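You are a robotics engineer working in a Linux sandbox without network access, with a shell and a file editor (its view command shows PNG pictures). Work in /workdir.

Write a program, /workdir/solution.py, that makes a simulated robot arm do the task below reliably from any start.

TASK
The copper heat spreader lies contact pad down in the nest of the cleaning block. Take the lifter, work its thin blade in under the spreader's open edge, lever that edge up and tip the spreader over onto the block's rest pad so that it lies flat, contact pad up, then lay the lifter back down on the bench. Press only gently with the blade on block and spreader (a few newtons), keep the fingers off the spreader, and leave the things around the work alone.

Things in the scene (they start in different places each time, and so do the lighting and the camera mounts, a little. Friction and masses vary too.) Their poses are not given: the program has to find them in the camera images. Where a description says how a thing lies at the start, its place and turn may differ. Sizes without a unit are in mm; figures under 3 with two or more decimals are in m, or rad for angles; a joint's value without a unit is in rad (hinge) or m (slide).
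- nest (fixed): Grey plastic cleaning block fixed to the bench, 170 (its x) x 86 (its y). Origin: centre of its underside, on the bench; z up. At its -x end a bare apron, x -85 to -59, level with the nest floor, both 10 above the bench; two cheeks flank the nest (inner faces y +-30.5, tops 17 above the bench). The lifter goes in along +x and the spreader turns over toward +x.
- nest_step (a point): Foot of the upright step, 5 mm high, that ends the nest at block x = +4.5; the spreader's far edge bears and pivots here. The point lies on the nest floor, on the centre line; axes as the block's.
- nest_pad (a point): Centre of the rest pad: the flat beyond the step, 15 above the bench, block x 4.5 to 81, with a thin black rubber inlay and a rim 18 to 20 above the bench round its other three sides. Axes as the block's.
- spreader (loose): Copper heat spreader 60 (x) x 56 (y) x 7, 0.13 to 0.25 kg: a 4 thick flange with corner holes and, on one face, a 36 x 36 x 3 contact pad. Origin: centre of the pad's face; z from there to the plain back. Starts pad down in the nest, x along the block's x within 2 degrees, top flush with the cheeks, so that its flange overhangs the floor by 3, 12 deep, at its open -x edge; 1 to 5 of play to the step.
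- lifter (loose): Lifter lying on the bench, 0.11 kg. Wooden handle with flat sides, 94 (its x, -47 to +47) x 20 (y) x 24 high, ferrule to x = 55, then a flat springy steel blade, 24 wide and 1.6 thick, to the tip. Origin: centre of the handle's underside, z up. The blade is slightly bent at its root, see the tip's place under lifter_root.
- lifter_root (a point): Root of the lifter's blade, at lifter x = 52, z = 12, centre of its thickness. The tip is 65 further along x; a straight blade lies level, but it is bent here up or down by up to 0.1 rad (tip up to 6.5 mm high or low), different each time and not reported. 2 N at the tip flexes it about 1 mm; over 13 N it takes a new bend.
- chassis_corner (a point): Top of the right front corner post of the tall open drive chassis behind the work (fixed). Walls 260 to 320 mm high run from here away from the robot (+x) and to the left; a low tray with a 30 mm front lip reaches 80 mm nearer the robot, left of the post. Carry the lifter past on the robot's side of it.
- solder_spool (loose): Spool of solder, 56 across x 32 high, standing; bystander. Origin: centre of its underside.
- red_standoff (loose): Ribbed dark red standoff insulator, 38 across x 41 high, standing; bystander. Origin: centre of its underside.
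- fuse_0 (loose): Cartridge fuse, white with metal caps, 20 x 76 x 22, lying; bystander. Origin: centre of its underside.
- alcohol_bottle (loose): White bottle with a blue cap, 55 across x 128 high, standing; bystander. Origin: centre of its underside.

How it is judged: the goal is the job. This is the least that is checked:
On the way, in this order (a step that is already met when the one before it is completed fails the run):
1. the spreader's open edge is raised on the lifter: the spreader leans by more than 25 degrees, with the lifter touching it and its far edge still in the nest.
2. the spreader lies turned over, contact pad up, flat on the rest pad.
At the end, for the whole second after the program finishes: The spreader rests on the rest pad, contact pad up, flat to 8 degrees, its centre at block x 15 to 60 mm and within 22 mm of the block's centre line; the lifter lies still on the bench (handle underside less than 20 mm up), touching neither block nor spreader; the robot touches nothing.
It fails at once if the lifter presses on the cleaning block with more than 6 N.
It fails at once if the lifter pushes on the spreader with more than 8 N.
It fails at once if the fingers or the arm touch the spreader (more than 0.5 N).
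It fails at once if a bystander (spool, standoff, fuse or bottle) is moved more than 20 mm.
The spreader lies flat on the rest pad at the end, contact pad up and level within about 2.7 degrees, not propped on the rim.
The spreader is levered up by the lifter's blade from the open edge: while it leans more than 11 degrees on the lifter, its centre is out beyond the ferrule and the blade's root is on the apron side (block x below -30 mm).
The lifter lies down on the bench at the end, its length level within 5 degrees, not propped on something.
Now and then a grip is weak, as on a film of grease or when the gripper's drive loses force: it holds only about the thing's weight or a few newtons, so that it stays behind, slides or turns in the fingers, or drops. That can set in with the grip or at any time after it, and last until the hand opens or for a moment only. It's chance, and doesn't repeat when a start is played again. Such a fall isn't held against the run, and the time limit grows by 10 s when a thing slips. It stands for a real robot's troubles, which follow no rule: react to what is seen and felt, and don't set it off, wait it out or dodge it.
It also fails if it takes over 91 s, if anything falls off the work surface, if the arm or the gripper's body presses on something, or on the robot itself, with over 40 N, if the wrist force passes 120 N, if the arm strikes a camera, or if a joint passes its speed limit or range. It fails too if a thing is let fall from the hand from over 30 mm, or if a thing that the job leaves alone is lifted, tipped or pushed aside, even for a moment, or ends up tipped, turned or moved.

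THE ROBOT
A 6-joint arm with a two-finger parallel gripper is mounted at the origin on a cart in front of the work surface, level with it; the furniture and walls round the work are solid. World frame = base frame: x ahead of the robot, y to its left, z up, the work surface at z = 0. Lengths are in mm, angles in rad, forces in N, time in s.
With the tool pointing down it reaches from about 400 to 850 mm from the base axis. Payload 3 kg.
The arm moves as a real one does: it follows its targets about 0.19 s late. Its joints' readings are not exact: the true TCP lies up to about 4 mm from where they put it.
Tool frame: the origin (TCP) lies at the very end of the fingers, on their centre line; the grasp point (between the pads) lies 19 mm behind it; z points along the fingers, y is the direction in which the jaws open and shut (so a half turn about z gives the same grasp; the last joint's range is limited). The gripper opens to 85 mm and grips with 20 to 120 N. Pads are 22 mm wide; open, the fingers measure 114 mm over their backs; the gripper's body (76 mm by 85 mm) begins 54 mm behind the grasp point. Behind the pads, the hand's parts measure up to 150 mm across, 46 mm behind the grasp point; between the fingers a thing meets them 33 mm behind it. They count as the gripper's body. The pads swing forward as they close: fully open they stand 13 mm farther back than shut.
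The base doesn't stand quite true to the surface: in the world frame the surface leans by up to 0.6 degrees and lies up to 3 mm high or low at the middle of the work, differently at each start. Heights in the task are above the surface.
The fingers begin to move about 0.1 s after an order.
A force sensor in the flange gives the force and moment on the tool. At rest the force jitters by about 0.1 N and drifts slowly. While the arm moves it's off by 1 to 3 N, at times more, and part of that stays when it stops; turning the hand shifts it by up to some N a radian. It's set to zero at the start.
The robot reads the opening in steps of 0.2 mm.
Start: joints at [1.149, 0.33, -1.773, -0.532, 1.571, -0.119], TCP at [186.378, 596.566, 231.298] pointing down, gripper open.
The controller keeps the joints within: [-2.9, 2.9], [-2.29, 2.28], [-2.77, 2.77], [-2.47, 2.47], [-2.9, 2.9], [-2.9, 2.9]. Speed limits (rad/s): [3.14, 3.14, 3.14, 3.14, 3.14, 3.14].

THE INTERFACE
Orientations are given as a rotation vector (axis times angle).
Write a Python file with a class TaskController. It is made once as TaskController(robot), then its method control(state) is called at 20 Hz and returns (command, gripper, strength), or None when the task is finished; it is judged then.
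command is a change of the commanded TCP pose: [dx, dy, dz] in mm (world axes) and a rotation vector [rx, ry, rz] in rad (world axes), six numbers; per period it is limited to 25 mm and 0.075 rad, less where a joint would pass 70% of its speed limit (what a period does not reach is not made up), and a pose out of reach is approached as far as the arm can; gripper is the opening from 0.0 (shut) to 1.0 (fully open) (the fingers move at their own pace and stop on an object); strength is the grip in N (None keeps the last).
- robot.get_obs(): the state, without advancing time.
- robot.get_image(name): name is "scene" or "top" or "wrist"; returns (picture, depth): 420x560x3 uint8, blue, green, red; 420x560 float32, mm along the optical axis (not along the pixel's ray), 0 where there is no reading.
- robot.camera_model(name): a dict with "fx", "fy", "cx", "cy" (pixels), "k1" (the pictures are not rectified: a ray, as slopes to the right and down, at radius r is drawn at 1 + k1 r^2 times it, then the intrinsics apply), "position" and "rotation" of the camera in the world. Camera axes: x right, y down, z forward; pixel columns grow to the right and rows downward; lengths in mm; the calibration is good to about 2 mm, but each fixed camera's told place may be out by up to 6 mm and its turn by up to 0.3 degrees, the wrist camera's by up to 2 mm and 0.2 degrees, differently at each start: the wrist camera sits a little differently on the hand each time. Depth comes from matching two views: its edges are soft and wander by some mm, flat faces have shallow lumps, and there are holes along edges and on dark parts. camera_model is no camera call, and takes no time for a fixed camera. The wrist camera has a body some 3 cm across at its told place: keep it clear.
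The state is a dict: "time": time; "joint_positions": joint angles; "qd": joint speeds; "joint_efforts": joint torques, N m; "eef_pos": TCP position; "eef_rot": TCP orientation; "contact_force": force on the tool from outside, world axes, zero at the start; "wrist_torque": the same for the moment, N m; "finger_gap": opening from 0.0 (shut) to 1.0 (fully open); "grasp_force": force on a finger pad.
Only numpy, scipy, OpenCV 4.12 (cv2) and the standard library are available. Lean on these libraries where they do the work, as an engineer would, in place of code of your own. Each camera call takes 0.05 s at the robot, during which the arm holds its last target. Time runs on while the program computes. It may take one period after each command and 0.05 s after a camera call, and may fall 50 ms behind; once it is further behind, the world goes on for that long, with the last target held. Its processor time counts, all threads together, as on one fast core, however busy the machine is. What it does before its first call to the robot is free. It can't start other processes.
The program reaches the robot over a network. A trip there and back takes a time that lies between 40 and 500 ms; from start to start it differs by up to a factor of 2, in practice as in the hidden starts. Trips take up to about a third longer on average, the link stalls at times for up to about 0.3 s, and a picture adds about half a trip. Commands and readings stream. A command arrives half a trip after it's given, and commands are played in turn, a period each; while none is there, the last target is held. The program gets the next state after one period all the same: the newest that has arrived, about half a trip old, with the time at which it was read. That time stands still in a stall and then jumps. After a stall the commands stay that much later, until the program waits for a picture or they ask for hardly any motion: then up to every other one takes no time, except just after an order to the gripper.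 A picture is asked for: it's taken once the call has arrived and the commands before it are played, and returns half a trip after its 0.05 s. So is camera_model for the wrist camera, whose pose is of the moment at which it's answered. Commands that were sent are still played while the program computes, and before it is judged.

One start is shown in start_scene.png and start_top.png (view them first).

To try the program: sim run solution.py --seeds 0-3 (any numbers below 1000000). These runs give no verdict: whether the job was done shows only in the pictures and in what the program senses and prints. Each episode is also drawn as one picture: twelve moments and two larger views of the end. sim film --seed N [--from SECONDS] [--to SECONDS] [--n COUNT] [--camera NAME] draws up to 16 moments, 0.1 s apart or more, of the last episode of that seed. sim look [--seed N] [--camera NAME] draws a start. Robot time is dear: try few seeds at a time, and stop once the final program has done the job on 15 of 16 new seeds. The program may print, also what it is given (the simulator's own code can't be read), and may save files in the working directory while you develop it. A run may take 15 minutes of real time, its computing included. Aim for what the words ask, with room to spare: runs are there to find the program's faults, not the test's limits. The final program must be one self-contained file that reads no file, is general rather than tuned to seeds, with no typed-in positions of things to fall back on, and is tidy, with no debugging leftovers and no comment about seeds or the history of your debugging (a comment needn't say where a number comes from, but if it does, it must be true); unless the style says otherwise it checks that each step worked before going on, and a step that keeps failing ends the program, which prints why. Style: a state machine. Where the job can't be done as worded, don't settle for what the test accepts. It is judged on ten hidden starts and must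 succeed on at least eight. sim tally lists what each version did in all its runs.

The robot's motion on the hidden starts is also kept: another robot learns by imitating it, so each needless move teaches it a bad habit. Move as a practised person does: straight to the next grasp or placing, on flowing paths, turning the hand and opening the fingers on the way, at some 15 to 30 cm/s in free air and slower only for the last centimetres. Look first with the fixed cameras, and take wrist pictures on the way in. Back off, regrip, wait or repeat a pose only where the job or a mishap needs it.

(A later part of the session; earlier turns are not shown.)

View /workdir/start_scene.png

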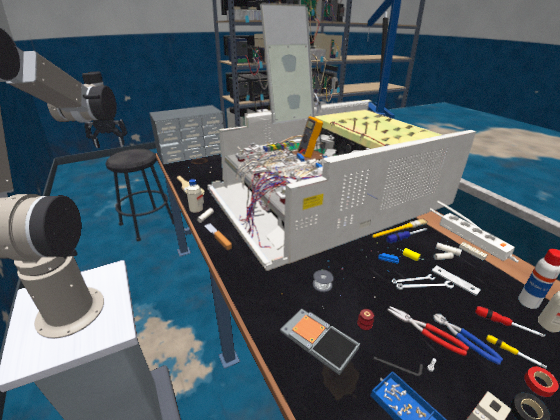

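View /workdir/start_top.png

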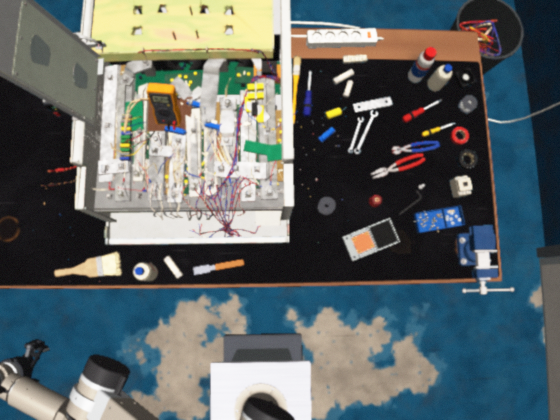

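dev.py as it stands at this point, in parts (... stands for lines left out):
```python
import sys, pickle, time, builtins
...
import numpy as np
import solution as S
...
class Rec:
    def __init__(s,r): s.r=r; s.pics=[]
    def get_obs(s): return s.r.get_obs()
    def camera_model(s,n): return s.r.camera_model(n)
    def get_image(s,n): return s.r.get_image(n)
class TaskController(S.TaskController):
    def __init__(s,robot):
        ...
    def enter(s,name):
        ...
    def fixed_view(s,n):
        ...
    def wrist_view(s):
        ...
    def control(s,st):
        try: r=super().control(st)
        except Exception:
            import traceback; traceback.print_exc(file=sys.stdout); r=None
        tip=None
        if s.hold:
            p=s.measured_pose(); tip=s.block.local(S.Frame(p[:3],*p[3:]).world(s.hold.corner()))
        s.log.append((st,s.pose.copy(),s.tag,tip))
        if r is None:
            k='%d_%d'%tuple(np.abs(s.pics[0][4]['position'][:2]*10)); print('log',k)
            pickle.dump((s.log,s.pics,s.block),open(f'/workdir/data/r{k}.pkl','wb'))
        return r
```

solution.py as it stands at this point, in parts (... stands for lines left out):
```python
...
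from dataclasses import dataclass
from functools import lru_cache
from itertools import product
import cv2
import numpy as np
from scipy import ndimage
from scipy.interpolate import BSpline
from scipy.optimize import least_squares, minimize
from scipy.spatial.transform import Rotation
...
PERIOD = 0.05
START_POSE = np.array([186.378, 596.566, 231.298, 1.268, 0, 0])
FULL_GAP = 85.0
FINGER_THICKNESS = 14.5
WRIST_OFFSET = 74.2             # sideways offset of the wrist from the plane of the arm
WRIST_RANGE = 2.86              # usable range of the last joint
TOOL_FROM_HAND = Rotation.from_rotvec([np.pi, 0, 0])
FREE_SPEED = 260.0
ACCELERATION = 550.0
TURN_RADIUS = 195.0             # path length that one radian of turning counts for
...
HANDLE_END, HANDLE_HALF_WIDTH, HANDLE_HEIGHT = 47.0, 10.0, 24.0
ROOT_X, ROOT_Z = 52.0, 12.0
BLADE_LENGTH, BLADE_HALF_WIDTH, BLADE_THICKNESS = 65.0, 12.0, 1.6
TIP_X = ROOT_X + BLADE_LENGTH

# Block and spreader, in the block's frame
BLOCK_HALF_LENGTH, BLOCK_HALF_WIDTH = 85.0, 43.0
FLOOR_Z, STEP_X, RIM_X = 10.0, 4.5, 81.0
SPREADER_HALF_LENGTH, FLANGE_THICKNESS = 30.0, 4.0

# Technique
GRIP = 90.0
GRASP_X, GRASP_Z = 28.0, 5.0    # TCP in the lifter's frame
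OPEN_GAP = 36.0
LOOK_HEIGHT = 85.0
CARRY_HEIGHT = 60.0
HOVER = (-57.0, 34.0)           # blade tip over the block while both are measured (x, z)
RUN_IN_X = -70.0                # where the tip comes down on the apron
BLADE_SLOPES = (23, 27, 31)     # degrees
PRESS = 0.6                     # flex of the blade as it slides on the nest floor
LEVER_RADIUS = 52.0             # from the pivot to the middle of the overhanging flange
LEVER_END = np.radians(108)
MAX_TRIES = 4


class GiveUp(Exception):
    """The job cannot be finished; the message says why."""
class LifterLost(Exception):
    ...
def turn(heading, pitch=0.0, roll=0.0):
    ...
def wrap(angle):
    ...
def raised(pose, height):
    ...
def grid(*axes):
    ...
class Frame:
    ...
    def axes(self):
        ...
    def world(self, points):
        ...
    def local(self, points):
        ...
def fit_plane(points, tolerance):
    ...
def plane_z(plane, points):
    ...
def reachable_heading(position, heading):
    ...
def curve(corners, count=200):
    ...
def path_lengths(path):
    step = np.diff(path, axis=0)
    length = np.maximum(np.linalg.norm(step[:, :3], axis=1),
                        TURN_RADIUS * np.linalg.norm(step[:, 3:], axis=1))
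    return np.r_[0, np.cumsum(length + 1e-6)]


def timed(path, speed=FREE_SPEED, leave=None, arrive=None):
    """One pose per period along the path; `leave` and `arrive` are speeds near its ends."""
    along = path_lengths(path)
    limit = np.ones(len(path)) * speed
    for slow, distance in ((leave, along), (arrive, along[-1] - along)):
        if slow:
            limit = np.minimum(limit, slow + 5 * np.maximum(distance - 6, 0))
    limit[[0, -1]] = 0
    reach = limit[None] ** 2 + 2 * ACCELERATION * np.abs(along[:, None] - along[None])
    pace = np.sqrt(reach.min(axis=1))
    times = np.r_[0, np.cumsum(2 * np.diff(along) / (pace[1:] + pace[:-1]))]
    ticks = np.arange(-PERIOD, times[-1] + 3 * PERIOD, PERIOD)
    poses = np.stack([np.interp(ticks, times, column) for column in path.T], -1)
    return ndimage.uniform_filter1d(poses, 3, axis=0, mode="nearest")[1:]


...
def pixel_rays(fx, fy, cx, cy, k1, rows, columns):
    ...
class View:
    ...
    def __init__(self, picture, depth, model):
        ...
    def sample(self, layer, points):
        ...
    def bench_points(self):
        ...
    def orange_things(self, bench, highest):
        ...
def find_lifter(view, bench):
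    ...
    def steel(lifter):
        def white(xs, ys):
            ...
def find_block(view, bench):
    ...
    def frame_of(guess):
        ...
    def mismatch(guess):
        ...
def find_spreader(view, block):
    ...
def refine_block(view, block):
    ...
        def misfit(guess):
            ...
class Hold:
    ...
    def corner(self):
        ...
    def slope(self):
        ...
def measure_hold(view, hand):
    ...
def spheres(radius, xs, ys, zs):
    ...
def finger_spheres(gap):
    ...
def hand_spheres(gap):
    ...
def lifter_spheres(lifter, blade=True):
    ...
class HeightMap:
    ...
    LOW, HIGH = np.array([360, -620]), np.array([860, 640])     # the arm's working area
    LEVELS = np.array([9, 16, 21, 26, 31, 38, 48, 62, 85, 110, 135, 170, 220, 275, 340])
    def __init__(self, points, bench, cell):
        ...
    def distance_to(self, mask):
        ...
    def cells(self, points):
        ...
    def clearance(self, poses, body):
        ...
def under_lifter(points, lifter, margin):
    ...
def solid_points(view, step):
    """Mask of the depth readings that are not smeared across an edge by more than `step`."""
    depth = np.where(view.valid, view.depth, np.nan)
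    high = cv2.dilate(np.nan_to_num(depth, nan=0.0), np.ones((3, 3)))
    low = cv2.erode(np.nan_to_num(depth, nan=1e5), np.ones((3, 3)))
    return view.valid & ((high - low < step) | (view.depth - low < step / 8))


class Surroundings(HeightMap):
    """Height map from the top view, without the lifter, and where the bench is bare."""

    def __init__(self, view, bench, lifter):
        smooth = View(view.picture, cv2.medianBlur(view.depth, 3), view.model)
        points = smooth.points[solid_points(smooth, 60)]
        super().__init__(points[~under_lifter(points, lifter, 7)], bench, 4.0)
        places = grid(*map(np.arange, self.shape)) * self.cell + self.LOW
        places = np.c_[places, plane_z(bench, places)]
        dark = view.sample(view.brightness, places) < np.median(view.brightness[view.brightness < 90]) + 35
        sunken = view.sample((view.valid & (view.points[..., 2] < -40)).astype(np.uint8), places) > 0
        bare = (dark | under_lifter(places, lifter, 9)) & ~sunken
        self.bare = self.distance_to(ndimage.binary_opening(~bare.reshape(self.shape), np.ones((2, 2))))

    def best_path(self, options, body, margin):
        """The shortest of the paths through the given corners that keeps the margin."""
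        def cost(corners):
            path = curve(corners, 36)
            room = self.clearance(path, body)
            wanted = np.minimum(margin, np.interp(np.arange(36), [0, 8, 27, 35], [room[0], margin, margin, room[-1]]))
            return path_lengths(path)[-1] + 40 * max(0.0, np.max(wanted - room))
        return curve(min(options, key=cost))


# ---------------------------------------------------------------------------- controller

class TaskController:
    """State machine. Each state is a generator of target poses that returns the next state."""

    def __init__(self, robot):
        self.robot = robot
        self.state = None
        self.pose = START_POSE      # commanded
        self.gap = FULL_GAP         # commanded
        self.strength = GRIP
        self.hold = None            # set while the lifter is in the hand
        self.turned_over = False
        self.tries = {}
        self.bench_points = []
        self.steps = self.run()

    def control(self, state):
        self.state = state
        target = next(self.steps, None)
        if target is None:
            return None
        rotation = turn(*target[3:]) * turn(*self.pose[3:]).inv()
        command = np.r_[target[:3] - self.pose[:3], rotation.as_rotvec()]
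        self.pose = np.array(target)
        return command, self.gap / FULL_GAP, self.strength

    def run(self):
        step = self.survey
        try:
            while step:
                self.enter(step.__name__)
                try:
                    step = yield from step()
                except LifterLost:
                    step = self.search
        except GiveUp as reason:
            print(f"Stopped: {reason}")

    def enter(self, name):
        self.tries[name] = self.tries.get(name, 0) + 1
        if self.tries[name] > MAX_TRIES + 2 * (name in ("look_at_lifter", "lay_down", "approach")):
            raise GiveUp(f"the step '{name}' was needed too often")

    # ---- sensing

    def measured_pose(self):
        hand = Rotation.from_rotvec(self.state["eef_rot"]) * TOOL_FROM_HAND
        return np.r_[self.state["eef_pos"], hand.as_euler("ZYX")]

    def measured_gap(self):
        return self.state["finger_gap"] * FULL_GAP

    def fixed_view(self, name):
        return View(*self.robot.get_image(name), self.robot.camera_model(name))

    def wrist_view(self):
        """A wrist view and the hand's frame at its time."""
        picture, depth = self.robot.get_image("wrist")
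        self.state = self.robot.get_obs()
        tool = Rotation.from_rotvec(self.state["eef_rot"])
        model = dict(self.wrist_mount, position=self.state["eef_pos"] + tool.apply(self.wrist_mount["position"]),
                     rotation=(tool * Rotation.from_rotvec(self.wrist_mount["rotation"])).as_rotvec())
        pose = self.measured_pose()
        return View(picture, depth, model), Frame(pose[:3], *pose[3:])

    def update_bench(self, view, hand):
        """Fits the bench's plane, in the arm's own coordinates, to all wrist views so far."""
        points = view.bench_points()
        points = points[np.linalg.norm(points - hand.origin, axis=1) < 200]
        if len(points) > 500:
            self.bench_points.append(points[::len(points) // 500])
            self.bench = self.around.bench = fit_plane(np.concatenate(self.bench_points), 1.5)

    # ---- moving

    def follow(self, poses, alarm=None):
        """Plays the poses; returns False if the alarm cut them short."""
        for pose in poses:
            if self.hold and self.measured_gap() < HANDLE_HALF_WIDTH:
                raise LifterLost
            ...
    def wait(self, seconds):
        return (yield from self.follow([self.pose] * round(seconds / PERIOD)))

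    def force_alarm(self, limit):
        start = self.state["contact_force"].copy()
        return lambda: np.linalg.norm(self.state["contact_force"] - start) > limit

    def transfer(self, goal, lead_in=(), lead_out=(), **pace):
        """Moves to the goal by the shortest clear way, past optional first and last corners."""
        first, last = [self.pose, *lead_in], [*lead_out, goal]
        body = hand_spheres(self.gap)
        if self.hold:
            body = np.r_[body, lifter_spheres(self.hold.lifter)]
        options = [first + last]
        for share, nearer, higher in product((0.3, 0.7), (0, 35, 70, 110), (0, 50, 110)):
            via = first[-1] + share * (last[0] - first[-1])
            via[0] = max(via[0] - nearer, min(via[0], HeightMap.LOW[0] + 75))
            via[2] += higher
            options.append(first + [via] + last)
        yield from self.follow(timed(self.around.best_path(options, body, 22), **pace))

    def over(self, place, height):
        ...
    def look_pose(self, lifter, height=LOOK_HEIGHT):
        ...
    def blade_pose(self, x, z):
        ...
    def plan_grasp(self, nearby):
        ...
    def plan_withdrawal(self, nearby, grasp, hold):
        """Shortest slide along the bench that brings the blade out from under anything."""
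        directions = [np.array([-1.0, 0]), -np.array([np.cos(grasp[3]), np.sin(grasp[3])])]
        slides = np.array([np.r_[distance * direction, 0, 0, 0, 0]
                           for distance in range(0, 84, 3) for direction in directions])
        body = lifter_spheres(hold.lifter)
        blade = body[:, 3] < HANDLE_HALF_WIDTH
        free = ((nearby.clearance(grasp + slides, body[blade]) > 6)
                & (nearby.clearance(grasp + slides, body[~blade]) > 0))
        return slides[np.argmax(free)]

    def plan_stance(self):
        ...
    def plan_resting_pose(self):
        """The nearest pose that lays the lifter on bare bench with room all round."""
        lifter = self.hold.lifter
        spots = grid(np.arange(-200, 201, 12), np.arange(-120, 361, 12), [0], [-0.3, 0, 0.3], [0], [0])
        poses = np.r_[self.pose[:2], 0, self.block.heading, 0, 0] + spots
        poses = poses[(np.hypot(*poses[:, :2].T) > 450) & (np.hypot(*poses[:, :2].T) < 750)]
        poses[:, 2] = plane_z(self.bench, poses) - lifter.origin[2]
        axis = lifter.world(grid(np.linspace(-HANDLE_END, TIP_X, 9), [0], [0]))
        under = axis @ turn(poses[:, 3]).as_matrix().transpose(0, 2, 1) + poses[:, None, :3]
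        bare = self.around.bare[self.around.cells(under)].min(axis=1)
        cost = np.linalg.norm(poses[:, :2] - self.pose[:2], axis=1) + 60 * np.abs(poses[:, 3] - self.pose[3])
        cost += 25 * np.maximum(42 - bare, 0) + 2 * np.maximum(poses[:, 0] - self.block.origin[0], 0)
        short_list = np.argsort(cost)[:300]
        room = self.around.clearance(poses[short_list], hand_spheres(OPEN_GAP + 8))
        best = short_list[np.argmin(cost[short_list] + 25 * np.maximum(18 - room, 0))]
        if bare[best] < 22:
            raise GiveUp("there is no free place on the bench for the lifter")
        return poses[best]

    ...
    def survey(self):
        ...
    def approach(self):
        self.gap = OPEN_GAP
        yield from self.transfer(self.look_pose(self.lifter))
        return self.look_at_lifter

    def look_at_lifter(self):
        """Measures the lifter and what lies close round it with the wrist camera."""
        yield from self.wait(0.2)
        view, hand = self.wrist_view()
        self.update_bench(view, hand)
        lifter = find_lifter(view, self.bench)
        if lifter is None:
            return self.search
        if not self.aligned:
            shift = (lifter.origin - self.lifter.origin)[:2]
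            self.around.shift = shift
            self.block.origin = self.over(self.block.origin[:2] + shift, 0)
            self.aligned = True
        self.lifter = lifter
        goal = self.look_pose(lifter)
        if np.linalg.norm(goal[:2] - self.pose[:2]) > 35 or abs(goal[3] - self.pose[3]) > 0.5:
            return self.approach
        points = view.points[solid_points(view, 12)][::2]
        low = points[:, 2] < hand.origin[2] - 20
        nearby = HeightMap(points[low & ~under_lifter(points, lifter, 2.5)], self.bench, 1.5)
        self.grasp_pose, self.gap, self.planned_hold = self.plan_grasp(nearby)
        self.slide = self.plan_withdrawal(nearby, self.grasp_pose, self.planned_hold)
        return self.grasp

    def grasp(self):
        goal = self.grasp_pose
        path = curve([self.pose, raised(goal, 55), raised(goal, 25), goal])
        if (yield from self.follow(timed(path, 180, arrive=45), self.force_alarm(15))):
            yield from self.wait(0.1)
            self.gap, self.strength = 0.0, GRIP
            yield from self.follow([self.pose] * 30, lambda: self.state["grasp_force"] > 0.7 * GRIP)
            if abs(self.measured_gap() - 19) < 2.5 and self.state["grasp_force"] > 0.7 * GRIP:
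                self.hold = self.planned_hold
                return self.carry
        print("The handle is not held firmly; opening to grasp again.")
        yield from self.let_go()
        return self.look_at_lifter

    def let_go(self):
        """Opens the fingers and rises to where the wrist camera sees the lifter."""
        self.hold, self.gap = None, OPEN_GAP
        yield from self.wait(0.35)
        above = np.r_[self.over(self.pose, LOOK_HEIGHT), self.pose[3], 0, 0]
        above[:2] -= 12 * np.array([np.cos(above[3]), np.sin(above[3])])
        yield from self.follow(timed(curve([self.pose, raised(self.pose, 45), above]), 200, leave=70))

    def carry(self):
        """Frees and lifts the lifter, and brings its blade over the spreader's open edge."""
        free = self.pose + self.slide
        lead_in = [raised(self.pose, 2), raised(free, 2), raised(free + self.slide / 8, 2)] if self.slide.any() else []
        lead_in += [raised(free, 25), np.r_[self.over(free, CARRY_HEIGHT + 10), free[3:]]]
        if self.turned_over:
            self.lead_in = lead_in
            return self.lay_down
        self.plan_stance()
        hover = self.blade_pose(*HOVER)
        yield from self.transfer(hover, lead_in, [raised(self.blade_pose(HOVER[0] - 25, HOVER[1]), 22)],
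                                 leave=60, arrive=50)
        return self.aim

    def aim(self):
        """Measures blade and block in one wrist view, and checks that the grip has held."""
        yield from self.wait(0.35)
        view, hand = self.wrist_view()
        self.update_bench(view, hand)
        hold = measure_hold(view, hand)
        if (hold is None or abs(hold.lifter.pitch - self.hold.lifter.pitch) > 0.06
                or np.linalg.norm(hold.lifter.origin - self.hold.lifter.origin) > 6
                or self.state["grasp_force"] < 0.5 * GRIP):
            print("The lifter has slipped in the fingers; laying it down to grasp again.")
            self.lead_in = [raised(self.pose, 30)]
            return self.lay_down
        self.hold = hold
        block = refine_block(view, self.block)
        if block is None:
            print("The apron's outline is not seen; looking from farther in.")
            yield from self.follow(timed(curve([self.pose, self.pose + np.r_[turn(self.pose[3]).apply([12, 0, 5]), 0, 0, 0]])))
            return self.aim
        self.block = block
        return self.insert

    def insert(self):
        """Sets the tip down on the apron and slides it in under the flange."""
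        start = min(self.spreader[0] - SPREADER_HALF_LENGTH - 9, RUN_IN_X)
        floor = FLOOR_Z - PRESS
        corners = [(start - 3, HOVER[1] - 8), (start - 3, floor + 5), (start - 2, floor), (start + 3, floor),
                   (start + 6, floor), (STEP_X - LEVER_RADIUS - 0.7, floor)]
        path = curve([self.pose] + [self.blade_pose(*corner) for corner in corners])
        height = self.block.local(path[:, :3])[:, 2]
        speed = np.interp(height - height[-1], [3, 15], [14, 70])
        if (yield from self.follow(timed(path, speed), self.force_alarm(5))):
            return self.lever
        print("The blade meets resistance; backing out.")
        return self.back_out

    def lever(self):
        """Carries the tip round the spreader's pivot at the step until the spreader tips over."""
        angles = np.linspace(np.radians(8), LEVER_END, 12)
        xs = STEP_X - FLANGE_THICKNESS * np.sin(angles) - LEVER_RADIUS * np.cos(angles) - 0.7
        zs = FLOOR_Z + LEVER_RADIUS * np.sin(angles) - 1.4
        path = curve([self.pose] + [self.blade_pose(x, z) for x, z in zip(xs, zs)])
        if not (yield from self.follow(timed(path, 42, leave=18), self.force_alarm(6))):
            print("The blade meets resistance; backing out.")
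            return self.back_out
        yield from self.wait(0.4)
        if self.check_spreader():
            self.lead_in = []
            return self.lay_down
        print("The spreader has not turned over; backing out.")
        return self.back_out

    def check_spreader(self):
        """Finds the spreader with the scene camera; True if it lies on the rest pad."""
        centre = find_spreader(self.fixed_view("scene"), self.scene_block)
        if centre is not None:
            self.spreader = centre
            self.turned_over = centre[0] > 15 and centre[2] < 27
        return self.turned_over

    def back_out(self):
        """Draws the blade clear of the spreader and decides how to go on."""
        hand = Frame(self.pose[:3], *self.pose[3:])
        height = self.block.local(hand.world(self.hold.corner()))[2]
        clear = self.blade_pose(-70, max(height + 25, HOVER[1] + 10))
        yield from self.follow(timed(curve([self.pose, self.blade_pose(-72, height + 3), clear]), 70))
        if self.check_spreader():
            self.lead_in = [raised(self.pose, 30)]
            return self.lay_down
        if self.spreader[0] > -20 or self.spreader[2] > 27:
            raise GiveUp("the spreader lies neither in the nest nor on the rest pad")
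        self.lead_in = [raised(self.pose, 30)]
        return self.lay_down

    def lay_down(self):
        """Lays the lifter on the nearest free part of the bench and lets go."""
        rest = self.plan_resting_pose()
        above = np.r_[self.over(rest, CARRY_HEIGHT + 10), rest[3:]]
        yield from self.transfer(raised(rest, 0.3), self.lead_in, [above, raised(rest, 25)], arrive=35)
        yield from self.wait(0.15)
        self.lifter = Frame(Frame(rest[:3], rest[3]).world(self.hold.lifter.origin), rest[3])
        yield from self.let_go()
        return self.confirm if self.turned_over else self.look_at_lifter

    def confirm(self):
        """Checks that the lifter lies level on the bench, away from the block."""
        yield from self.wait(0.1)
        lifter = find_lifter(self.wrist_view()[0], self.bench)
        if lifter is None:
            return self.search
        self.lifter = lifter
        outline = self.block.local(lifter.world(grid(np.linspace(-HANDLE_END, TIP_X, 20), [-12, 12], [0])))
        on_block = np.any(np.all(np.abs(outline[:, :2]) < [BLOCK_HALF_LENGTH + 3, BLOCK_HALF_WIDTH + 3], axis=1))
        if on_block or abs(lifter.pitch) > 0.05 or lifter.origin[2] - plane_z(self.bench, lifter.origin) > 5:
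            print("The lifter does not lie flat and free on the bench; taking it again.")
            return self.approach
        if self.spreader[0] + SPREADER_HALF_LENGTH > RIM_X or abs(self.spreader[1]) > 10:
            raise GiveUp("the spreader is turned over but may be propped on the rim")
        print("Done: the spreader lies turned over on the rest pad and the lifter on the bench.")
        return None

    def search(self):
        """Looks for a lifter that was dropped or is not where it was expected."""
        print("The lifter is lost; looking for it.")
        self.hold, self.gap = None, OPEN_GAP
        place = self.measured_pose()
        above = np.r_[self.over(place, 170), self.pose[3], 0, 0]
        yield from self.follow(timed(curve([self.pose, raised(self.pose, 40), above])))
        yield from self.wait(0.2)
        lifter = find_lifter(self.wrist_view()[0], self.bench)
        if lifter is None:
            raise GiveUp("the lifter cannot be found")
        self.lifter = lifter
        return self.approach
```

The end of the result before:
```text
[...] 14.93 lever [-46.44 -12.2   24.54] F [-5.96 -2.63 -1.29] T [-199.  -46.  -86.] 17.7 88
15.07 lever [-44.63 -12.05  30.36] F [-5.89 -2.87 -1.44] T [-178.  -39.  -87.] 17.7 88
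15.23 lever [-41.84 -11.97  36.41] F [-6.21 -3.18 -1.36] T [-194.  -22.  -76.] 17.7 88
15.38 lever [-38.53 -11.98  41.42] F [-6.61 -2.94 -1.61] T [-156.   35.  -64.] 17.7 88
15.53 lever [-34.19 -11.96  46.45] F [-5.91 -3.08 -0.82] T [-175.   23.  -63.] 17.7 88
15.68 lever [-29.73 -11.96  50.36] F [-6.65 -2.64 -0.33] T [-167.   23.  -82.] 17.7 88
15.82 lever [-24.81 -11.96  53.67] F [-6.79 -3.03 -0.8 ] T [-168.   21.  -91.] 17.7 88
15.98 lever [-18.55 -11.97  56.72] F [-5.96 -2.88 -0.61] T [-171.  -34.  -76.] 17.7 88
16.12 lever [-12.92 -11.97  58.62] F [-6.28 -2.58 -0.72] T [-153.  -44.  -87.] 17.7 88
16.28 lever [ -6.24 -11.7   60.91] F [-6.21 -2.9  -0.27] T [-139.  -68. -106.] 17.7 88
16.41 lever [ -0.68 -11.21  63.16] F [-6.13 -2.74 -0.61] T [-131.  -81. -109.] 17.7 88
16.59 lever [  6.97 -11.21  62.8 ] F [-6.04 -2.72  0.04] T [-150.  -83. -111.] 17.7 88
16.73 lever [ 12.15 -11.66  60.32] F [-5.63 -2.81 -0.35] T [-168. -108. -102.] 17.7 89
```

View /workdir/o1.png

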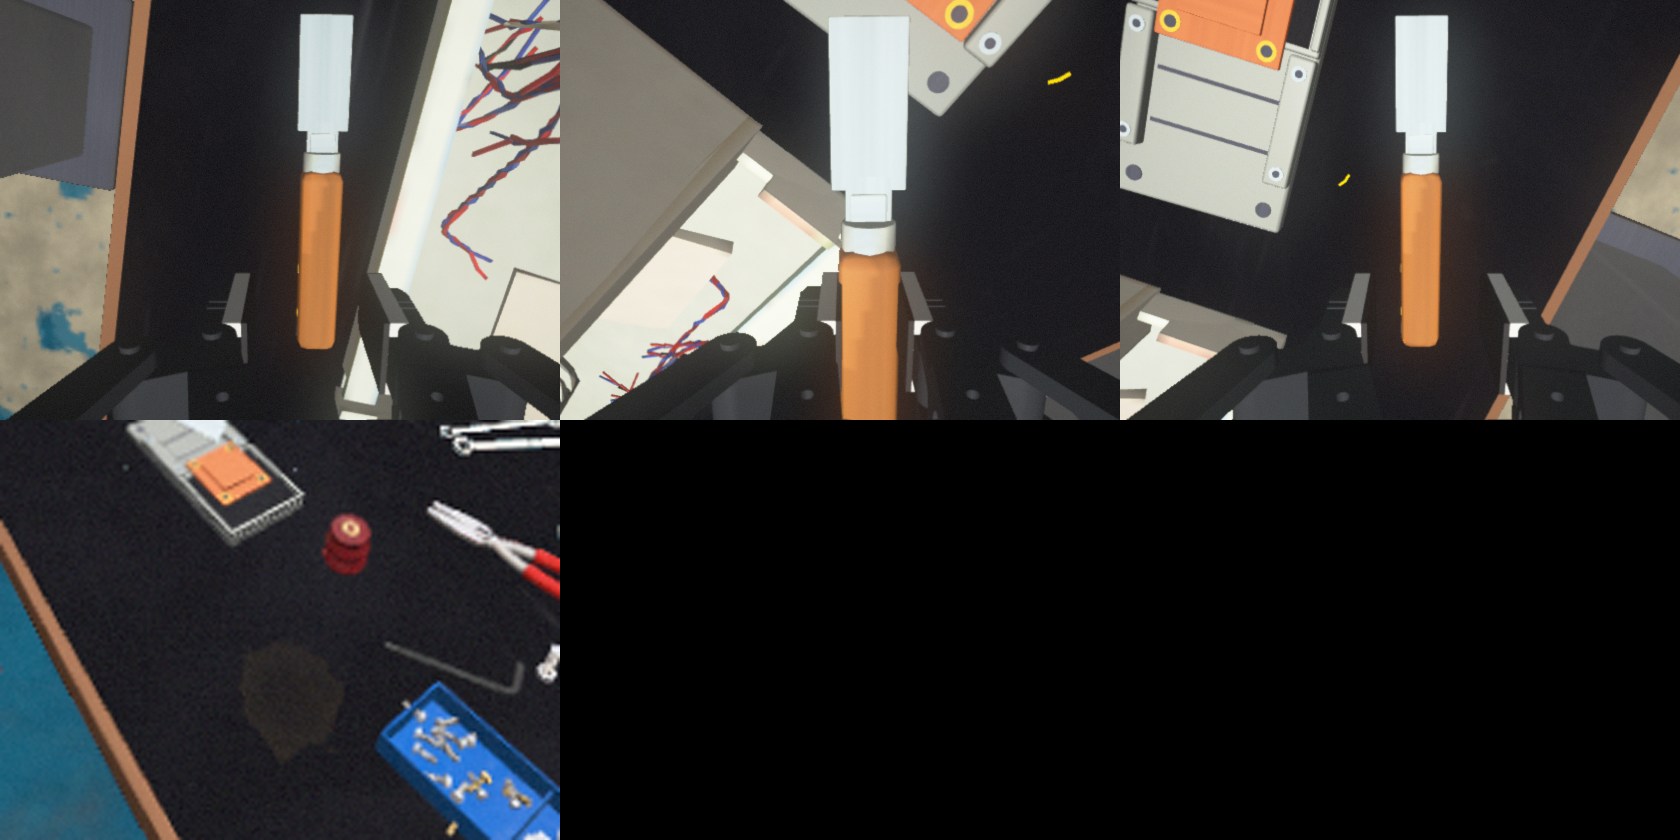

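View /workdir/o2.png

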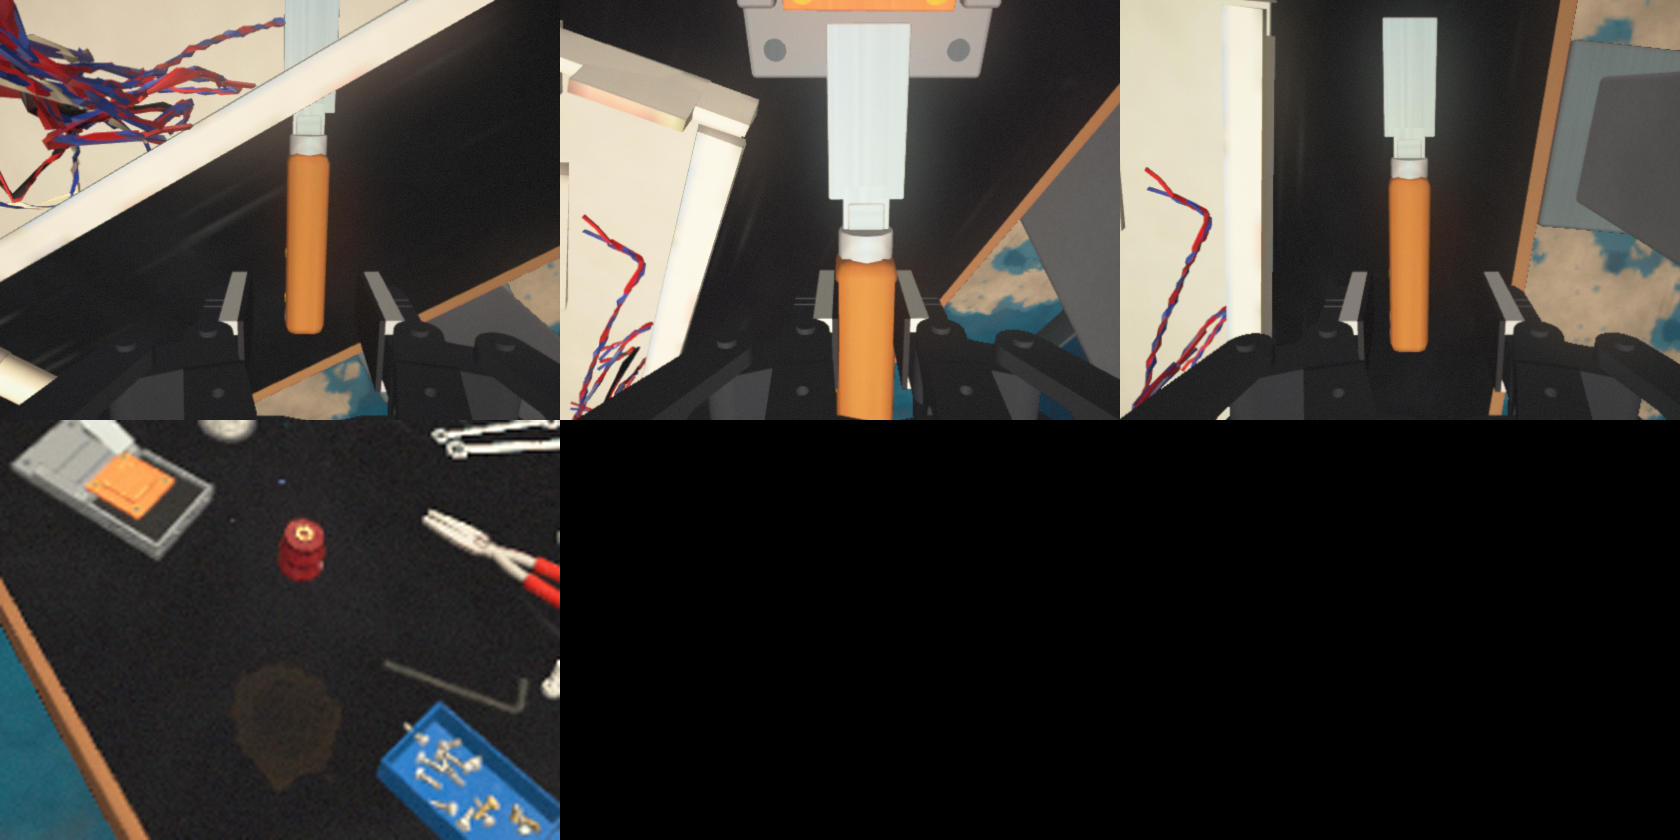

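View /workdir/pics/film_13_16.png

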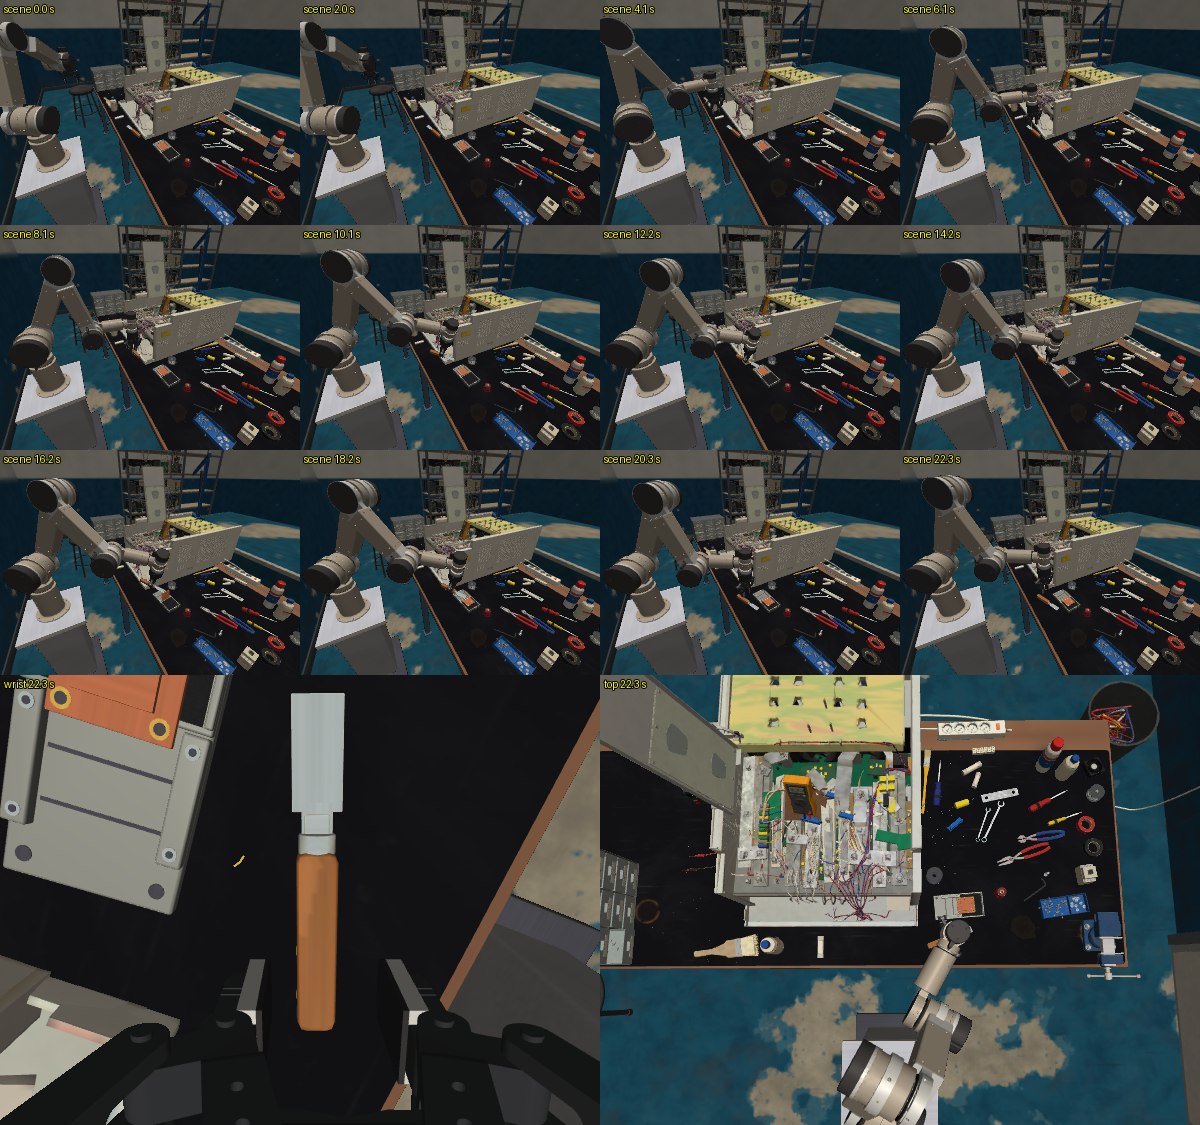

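```bash
cd /workdir; python3 - <<'E'
s=open('solution.py').read()
def R(a,b):
    global s
    assert s.count(a)==1,(s.count(a),a)
    s=s.replace(a,b)
def B(a,b,new):
    global s
    i=s.index(a);j=s.index(b,i) if b else len(s);s=s[:i]+new+s[j:]
R("PRESS = 0.6                     # flex of the blade as it slides on the nest floor\n","")
R("GRIP = 90.0\n","GRIP, LIGHT_GRIP = 90.0, 20.0\n")
B("def timed(","    limit[[0, -1]] = 0",'''def timed(path, speed=FREE_SPEED, leave=None, arrive=None):
    """One pose per period along the path.

    `speed` is one limit or one per pose; `leave` and `arrive` are (speed, distance) for slow ends.
    """
    along = path_lengths(path)
    limit = np.ones(len(path)) * speed
    for slow, distance in ((leave, along), (arrive, along[-1] - along)):
        if slow:
            limit = np.minimum(limit, slow[0] + 5 * np.maximum(distance - slow[1], 0))
''')
R("timed(path, 180, arrive=45)","timed(path, 180, arrive=(45, 6))")
R("200, leave=70)","200, leave=(70, 6))")
R('''        directions = [np.array([-1.0, 0]), -np.array([np.cos(grasp[3]), np.sin(grasp[3])])]
''','''        directions = [-np.array([np.cos(grasp[3]), np.sin(grasp[3])])]
        if not self.on_block(self.lifter):
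            directions.append(np.array([-1.0, 0]))
''')
R('''    # ---- moving
''','''    def on_block(self, lifter):
        outline = lifter.world(grid(np.linspace(-HANDLE_END, TIP_X, 20), [-BLADE_HALF_WIDTH, BLADE_HALF_WIDTH], [0]))
        return np.any(np.all(np.abs(self.block.local(outline)[:, :2]) < [BLOCK_HALF_LENGTH + 3, BLOCK_HALF_WIDTH + 3], 1))

    def check_spreader(self):
        """Finds the spreader with the scene camera; True if it lies on the rest pad."""
        centre = find_spreader(self.fixed_view("scene"), self.scene_block)
        if centre is not None:
            self.spreader = centre
            self.turned_over = centre[0] > 15 and centre[2] < 27
        return self.turned_over

    # ---- moving
''')
B("    def carry(self):",None,'''    def carry(self):
        """Frees and lifts the lifter, and brings its blade over the spreader's open edge."""
        free = self.pose + self.slide
        slide = np.linalg.norm(self.slide)
        lead_in = [raised(self.pose, 5), raised(free - self.slide / 8, 5), raised(free, 5)] if slide else []
        lead_in += [raised(free, 25), np.r_[self.over(free, CARRY_HEIGHT), free[3:]]]
        if self.turned_over:
            self.lead_in = lead_in
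            return self.lay_down
        self.plan_stance()
        lead_out = [raised(self.blade_pose(HOVER[0] - 25, HOVER[1]), 22)]
        yield from self.transfer(self.blade_pose(*HOVER), lead_in, lead_out, leave=(70, slide + 6), arrive=(50, 6))
        return self.aim

    def aim(self):
        """Measures blade and block in one wrist view, and checks that the grip has held."""
        yield from self.wait(0.35)
        view, hand = self.wrist_view()
        self.update_bench(view, hand)
        hold = measure_hold(view, hand)
        if (hold is None or abs(hold.lifter.pitch - self.hold.lifter.pitch) > 0.04
                or np.linalg.norm(hold.lifter.origin - self.hold.lifter.origin) > 6
                or self.state["grasp_force"] < 0.5 * GRIP):
            print("The lifter has slipped in the fingers; setting it down to grasp again.")
            return self.set_down
        self.hold = hold
        block = refine_block(view, self.block)
        if block is None:
            print("The apron's outline is not seen; looking from farther in.")
            farther = self.pose + np.r_[turn(self.block.heading).apply([12, 0, 5]), 0, 0, 0]
            yield from self.follow(timed(curve([self.pose, farther]), 70))
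            return self.aim
        self.block = block
        return self.insert

    def insert(self):
        """Glides the tip down onto the apron and in under the flange.

        Going in and levering are one stroke: a stop between them would let the joints stick,
        and the tip would dig into the floor as they broke free.
        """
        start = min(self.spreader[0] - SPREADER_HALF_LENGTH - 9, RUN_IN_X)
        angles = np.linspace(np.radians(12), LEVER_END, 12)
        xs = STEP_X - FLANGE_THICKNESS * np.sin(angles) - LEVER_RADIUS * np.cos(angles) - 0.7
        zs = FLOOR_Z + LEVER_RADIUS * np.sin(angles) - 1.4
        corners = [(start - 3, HOVER[1] - 8), (start - 3, FLOOR_Z + 6), (start - 2, FLOOR_Z + 1.2),
                   (start + 4, FLOOR_Z), (start + 7, FLOOR_Z), (xs[0] - 8, FLOOR_Z), (xs[0], FLOOR_Z), *zip(xs, zs)]
        path = curve([self.pose] + [self.blade_pose(*corner) for corner in corners], 400)
        tip = self.block.local(path[:, :3] - self.blade_pose(0, 0)[:3] + self.block.origin)
        going_down = np.arange(len(path)) < np.argmin(tip[:, 2])
        speed = np.interp(tip[:, 2] - FLOOR_Z, [3, 15], [14, 70])
        poses = timed(path, np.where(going_down, speed, np.minimum(speed, 42)))
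        under = np.argmin(np.linalg.norm(poses - self.blade_pose(xs[0] - 2, FLOOR_Z), axis=1))
        self.stroke, self.jammed = poses[under:], self.jam_alarm()
        if (yield from self.follow(poses[:under], self.jammed)):
            return self.lever
        print("The blade does not go in; backing out.")
        return self.back_out

    def lever(self):
        """Carries the tip round the spreader's pivot at the step until the spreader tips over."""
        if (yield from self.follow(self.stroke, self.jammed)):
            yield from self.wait(0.3)
            if self.check_spreader():
                self.lead_in = []
                return self.lay_down
        print("The spreader has not turned over; backing out.")
        return self.back_out

    def back_out(self):
        """Draws the blade clear of the spreader."""
        height = self.block.local(Frame(self.pose[:3], *self.pose[3:]).world(self.hold.corner()))[2]
        out = self.blade_pose(min(self.spreader[0] - SPREADER_HALF_LENGTH - 9, RUN_IN_X), height + 3)
        yield from self.follow(timed(curve([self.pose, out, out, raised(out, 30)]), 70))
        self.check_spreader()
        return self.set_down

    def lay_down(self):
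        """Lays the lifter on the nearest free part of the bench."""
        rest = self.plan_resting_pose()
        above = np.r_[self.over(rest, CARRY_HEIGHT), rest[3:]]
        yield from self.transfer(rest, self.lead_in, [above, raised(rest, 25)], arrive=(35, 6))
        return self.release

    def set_down(self):
        """Lowers a lifter that may hang askew; in a light grip the bench turns it level."""
        self.hold = self.planned_hold
        rest = self.plan_resting_pose()
        yield from self.transfer(raised(rest, 95), [raised(self.pose, max(10, rest[2] + 125 - self.pose[2]))])
        self.strength = LIGHT_GRIP
        yield from self.follow(timed(curve([self.pose, rest]), 70, arrive=(30, 10)), self.force_alarm(25))
        return self.release

    def release(self):
        yield from self.wait(0.15)
        yield from self.let_go()
        return self.confirm if self.turned_over else self.look_at_lifter

    def confirm(self):
        """Checks that the lifter lies level on the bench, away from the block."""
        yield from self.wait(0.1)
        lifter = find_lifter(self.wrist_view()[0], self.bench)
        if lifter is None:
            return self.search
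        self.lifter = lifter
        if self.on_block(lifter) or abs(lifter.pitch) > 0.05 or lifter.origin[2] - plane_z(self.bench, lifter.origin) > 5:
            print("The lifter does not lie flat and free on the bench; taking it again.")
            return self.approach
        if self.spreader[0] + SPREADER_HALF_LENGTH > RIM_X or abs(self.spreader[1]) > 10:
            raise GiveUp("the spreader is turned over but may be propped on the rim")
        print("Done: the spreader lies turned over on the rest pad and the lifter on the bench.")
        return None

    def search(self):
        """Looks for a lost lifter: from above where it went, then with the top camera."""
        print("The lifter is lost; looking for it.")
        self.hold, self.gap = None, OPEN_GAP
        place = self.measured_pose()
        above = np.r_[self.over(place[:3] + turn(place[3]).apply([-30, 0, 0]), 150), self.pose[3], 0, 0]
        above[0] = np.clip(above[0], HeightMap.LOW[0] + 75, max(self.pose[0], HeightMap.LOW[0] + 75))
        yield from self.transfer(above, [raised(self.pose, 40)])
        yield from self.wait(0.2)
        self.check_spreader()
        lifter = find_lifter(self.wrist_view()[0], self.bench)
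        if lifter is None:
            yield from self.transfer(START_POSE)
            lifter = find_lifter(self.fixed_view("top"), self.bench)
            if lifter is None:
                raise GiveUp("the lifter cannot be found")
            lifter.origin[:2] += self.around.shift
        self.lifter = lifter
        return self.approach
''')
R("CARRY_HEIGHT = 60.0","CARRY_HEIGHT = 70.0")
R("plane_z(self.bench, poses) - lifter.origin[2]","plane_z(self.bench, poses) - lifter.origin[2] + 1.2")
R('''    def transfer(self''','''    def jam_alarm(self):
        """Rings when the blade meets more than a gentle force, or the grip fades."""
        pressed = self.force_alarm(5.5)
        return lambda: pressed() or self.state["grasp_force"] < 0.5 * GRIP

    def transfer(self''')
R('''        self.lifter = lifter
        goal = self.look_pose(lifter)
''','''        self.lifter = lifter
        if self.turned_over and self.lies_free(lifter):
            return self.finish
        goal = self.look_pose(lifter)
''')
B("    def confirm(self):","    def search(self):",'''    def finish(self):
        if self.spreader[0] + SPREADER_HALF_LENGTH > RIM_X or abs(self.spreader[1]) > 10:
            raise GiveUp("the spreader is turned over but may be propped on the rim")
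        print("Done: the spreader lies turned over on the rest pad and the lifter on the bench.")
        yield self.pose

''')
R("return self.confirm if self.turned_over else self.look_at_lifter","return self.look_at_lifter")
R('''    def check_spreader(self):''','''    def lies_free(self, lifter):
        """True if the lifter lies level on the bench, away from the block."""
        return (not self.on_block(lifter) and abs(lifter.pitch) < 0.05
                and lifter.origin[2] - plane_z(self.bench, lifter.origin) < 5)

    def check_spreader(self):''')
R('''        if self.tries[name] > MAX_TRIES + 2 * (name in ("look_at_lifter", "lay_down", "approach")):''','''        if self.tries[name] > MAX_TRIES * (2 if name in ("approach", "look_at_lifter") else 1):''')
R('"""Measures the lifter and what lies close round it with the wrist camera."""','"""Measures the lifter with the wrist camera: to grasp it, or to check it at the end."""')
open('solution.py','w').write(s)
E
cat > summ.py <<'E'
import sys,pickle,numpy as np,glob,os
from solution import *
np.set_printoptions(precision=2,suppress=True,linewidth=200,sign=' ')
for k in sys.argv[1:]:
    log,pics,block=pickle.load(open(f'data/r{k}.pkl','rb'))
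    L=[l for l in log if l[2] in('insert','lever') and l[3] is not None]
    if not L: continue
    T=np.array([l[3] for l in L]);R=turn(block.heading).inv();F=R.apply([l[0]['contact_force'] for l in L]);M=R.apply([l[0]['wrist_torque'] for l in L])
    i0=np.argmax(T[:,2]<16);F-=F[i0-4:i0+1].mean(0);M-=M[i0-4:i0+1].mean(0)
    F=ndimage.uniform_filter1d(F,3,axis=0);M=ndimage.uniform_filter1d(M,3,axis=0)
    low=(T[:,2]<13);edge=low&(T[:,0]>-62)&(T[:,0]<-55);top=(T[:,0]>-25)&(T[:,0]<0)&(T[:,2]>40)
    r=np.hypot(T[top,0]-.5+.7,T[top,2]-10+1.4) if top.any() else np.zeros(1)
    print(k,'minz %.2f edge z %.2f..%.2f'%(T[:,2].min(),T[edge,2].min(),T[edge,2].max()),'Fz+ %.1f Fx- %.1f My %.2f'%(F[low,2].max(),F[i0:,0].min(),M[i0:,1].max()),'r %.1f..%.1f'%(r.min(),r.max()))
E
cat > go.sh <<'E'
sim run ${2:-dev.py} --seeds $1 > last.txt; cat last.txt >> all.txt; grep -v -e ' survey ' -e ' approach ' -e 'look_at' -e ' release' -e ' aim ' -e ' lever ' -e 'finish' -e printed last.txt | cut -c1-230; python3 summ.py $(grep ' log ' last.txt | awk '{print $2}')
E
bash go.sh 6,7,12,14,15,24,28,11
```

```text
seed 6: ran (21.49 s, 0.33 s of it while the program computed)
  peaks (forces smoothed over 0.04 s; joint_speed as a share of its limit): {'wrist_N': 8.66, 'joint_speed': 0.41}
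    5.0 grasp [482.31 -70.68  92.26   0.65] hold [-28.  -0.  -5.] slide [-45.   0.] shift [ 5.85 -1.08] lifter [475.44 -81.45   8.09] 0.63
    6.7 carry [498.14 -65.04  13.01   0.63] 
    10.6 insert [ 507.29 -107.71   71.77   -1.48] stance [ 0. 23.] hold [-28.01  -0.59  -5.58] 0.004 bend -0.074 block [ 517.22 -250.41    7.14] moved [-3.18 -1.96 -1.57] -0.3 [-26.22   0.26  17.  ]
    16.0 lay_down [ 511.87 -182.94   96.72   -1.48] [25.08  0.84 19.59]
    Done: the spreader lies turned over on the rest pad and the lifter on the bench.
    log 4184_600
seed 7: ran (22.14 s, 0.33 s of it while the program computed)
  peaks (forces smoothed over 0.04 s; joint_speed as a share of its limit): {'wrist_N': 10.04, 'joint_speed': 0.46}
    5.4 grasp [469.28  19.14  88.83   0.89] hold [-28.  -0.  -5.] slide [-9.  0.] shift [6.13 2.61] lifter [465.37   9.3    5.2 ] 0.88
    7.3 carry [483.17  30.86  10.43   0.88] 
    11.0 insert [ 589.63 -162.44   69.89   -1.36] stance [10. 23.] hold [-28.63   0.67  -5.61] 0.005 bend 0.019 block [ 607.14 -310.57    3.64] moved [-0.72 -6.42 -2.89] -0.0 [-28.58   0.63  17.  ]
    16.4 lay_down [ 589.75 -242.8    91.01   -1.37] [24.74  1.96 18.7 ]
    Done: the spreader lies turned over on the rest pad and the lifter on the bench.
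    log 4185_399
seed 12: ran (20.91 s, 0.28 s of it while the program computed)
  peaks (forces smoothed over 0.04 s; joint_speed as a share of its limit): {'wrist_N': 10.08, 'joint_speed': 0.48}
    4.9 grasp [463.65  30.56  78.72   1.24] hold [-28.  -0.  -5.] slide [-0. -0.] shift [ 3.82 -5.14] lifter [462.22  10.34   4.25] 1.26
    6.6 carry [470.82  37.01   9.13   1.26] 
    10.1 insert [ 545.27 -114.64   69.14   -1.02] stance [30. 23.] hold [-27.71   0.17  -5.19] 0.006 bend -0.025 block [ 590.59 -254.19    5.85] moved [ 1.05 -3.04 -2.54] 0.1 [-28.48  -0.4   17.  ]
    15.4 lay_down [ 544.88 -190.86   91.66   -1.02] [23.32  0.8  20.06]
    Done: the spreader lies turned over on the rest pad and the lifter on the bench.
    log 3966_410
seed 14: ran (29.17 s, 0.43 s of it while the program computed)
  peaks (forces smoothed over 0.04 s; joint_speed as a share of its limit): {'wrist_N': 14.91, 'joint_speed': 0.6}
    4.8 grasp [476.8   19.29  87.7   -0.74] hold [-28.  -0.  -5.] slide [-24.   0.] shift [ 6.56 -8.07] lifter [471.54  21.99   2.22] -0.75
    6.6 carry [491.92   2.93   7.69  -0.75] 
    The lifter has slipped in the fingers; setting it down to grasp again.
    9.3 set_down [ 442.99 -165.35   68.26   -1.22] 
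    14.3 grasp [478.87 -70.08  87.36  -1.22] hold [-28.  -0.  -5.] slide [-0.  0.] shift [ 6.56 -8.07] lifter [471.38 -53.93   2.8 ] -1.22
    16.0 carry [480.98 -80.15   8.17  -1.22] 
    18.2 insert [ 442.99 -165.35   68.26   -1.22] stance [ 0. 23.] hold [-27.4   -0.51  -5.9 ] 0.001 bend -0.070 block [ 489.96 -299.89    3.31] moved [-1.6  -1.8  -1.88] -0.1 [-27.37   0.12  17.  ]
    23.6 lay_down [ 467.16 -235.69   93.28   -1.22] [25.4  -0.12 20.17]
    Done: the spreader lies turned over on the rest pad and the lifter on the bench.
    log 3942_387
seed 15: ran (21.61 s, 0.34 s of it while the program computed)
  peaks (forces smoothed over 0.04 s; joint_speed as a share of its limit): {'wrist_N': 8.8, 'joint_speed': 0.46}
    4.6 grasp [475.72 190.77  83.14   0.2 ] hold [-28.  -0.  -5.] slide [-45.   0.] shift [ 3.34 -3.34] lifter [463.41 184.32   3.14] 0.22
    6.5 carry [490.69 190.46   8.39   0.22] 
    10.5 insert [ 553.51 -209.22   63.53   -1.65] stance [ 0. 23.] hold [-28.43   1.85  -5.3 ] 0.007 bend -0.059 block [ 543.1  -354.63   -0.93] moved [ 0.47 -4.48 -1.39] -0.4 [-27.28  -0.32  17.  ]
    15.8 lay_down [ 546.93 -287.22   87.92   -1.65] [23.71 -1.15 19.53]
    Done: the spreader lies turned over on the rest pad and the lifter on the bench.
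    log 4024_676
seed 24: ran (21.9 s, 0.35 s of it while the program computed)
  peaks (forces smoothed over 0.04 s; joint_speed as a share of its limit): {'wrist_N': 9.02, 'joint_speed': 0.47}
    4.6 grasp [472.92 191.9   80.79  -0.29] hold [-28.  -0.  -5.] slide [-48.   0.] shift [ 9.9  -6.77] lifter [467.51 189.77   4.17] -0.30
    6.5 carry [494.19 181.54   9.57  -0.3 ] 
    10.7 insert [ 476.28 -284.89   63.83   -1.41] stance [ 0. 23.] hold [-29.39   1.63  -5.24] 0.008 bend -0.013 block [ 497.33 -428.74   -0.68] moved [-2.04 -4.4  -1.44] -0.0 [-27.18   0.01  17.  ]
    16.1 lay_down [ 484.83 -363.08   86.66   -1.41] [27.22  0.12 19.49]
    Done: the spreader lies turned over on the rest pad and the lifter on the bench.
    log 4153_527
seed 28: ran (31.16 s, 0.43 s of it while the program computed)
  peaks (forces smoothed over 0.04 s; joint_speed as a share of its limit): {'wrist_N': 16.74, 'joint_speed': 0.37}
    4.7 grasp [460.26 124.41  86.6    1.3 ] hold [-28.  -0.  -5.] slide [-0. -0.] shift [ 5.11 -4.32] lifter [461.15 104.69   4.69] 1.31
    6.6 carry [468.29 131.74   9.83   1.31] 
    The lifter has slipped in the fingers; setting it down to grasp again.
    10.6 set_down [529.   -62.42  68.84  -1.56] 
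    15.8 grasp [462.03   9.53  88.62  -1.66] hold [-28.  -0.  -5.] slide [0. 0.] shift [ 5.11 -4.32] lifter [464.27  24.57   5.55] -1.66
    17.6 carry [461.73  -3.29  10.7   -1.66] 
    19.9 insert [529.   -62.42  68.84  -1.56] stance [ 5. 23.] hold [-28.31   0.94  -6.37] 0.007 bend 0.084 block [ 524.06 -210.28    4.47] moved [-0.49 -5.72 -1.02] -0.1 [-30.08   0.08  17.  ]
    25.3 lay_down [ 521.38 -141.51   91.17   -1.57] [23.17  0.7  19.77]
    Done: the spreader lies turned over on the rest pad and the lifter on the bench.
    log 3886_450
seed 11: ran (22.78 s, 0.27 s of it while the program computed)
  peaks (forces smoothed over 0.04 s; joint_speed as a share of its limit): {'wrist_N': 9.05, 'joint_speed': 0.4}
    5.1 grasp [454.02 -66.11  84.04   2.55] hold [-28.  -0.  -5.] slide [ 0. -0.] shift [14.63 -2.45] lifter [482.48 -76.61  -0.98] 2.61
    6.9 carry [458.29 -62.37   3.59   2.56] 
    11.8 insert [ 480.98 -291.42   63.98   -1.66] stance [ 0. 23.] hold [-25.72  -0.5   -4.99] 0.003 bend 0.072 block [ 463.82 -432.4     0.61] moved [-4.39 -0.21 -0.3 ] -0.0 [-29.89   1.01  17.  ]
    17.2 lay_down [ 470.72 -362.16   86.72   -1.66] [27.03  1.42 20.85]
    Done: the spreader lies turned over on the rest pad and the lifter on the bench.
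    log 3965_366
seed 6 drawn, picture: /workdir/pics/film_21_6.png
seed 7 drawn, picture: /workdir/pics/film_21_7.png
seed 11 drawn, picture: /workdir/pics/film_21_11.png
seed 12 drawn, picture: /workdir/pics/film_21_12.png
seed 14 drawn, picture: /workdir/pics/film_21_14.png
seed 15 drawn, picture: /workdir/pics/film_21_15.png
seed 24 drawn, picture: /workdir/pics/film_21_24.png
seed 28 drawn, picture: /workdir/pics/film_21_28.png
8 run
4184_600 minz 9.14 edge z 10.02..10.05 Fz+ 1.2 Fx- -1.3 My 0.15 r 51.5..55.2
4185_399 minz 8.66 edge z 10.01..10.20 Fz+ 1.9 Fx- -1.4 My 0.14 r 51.4..55.5
3966_410 minz 9.09 edge z 10.00..10.11 Fz+ 1.6 Fx- -2.2 My 0.09 r 51.4..53.6
3942_387 minz 9.82 edge z 10.07..10.93 Fz+ 1.2 Fx- -2.0 My 0.13 r 51.8..54.8
4024_676 minz 9.69 edge z 10.05..10.36 Fz+ 0.6 Fx- -1.6 My 0.21 r 51.4..55.1
4153_527 minz 8.50 edge z 10.01..10.18 Fz+ 2.9 Fx- -1.5 My 0.20 r 51.9..55.3
3886_450 minz 8.35 edge z 9.00..9.19 Fz+ 3.3 Fx- -2.4 My 0.25 r 51.4..51.7
3965_366 minz 8.65 edge z 10.07..10.26 Fz+ 2.6 Fx- -1.8 My 0.13 r 51.4..55.5
```

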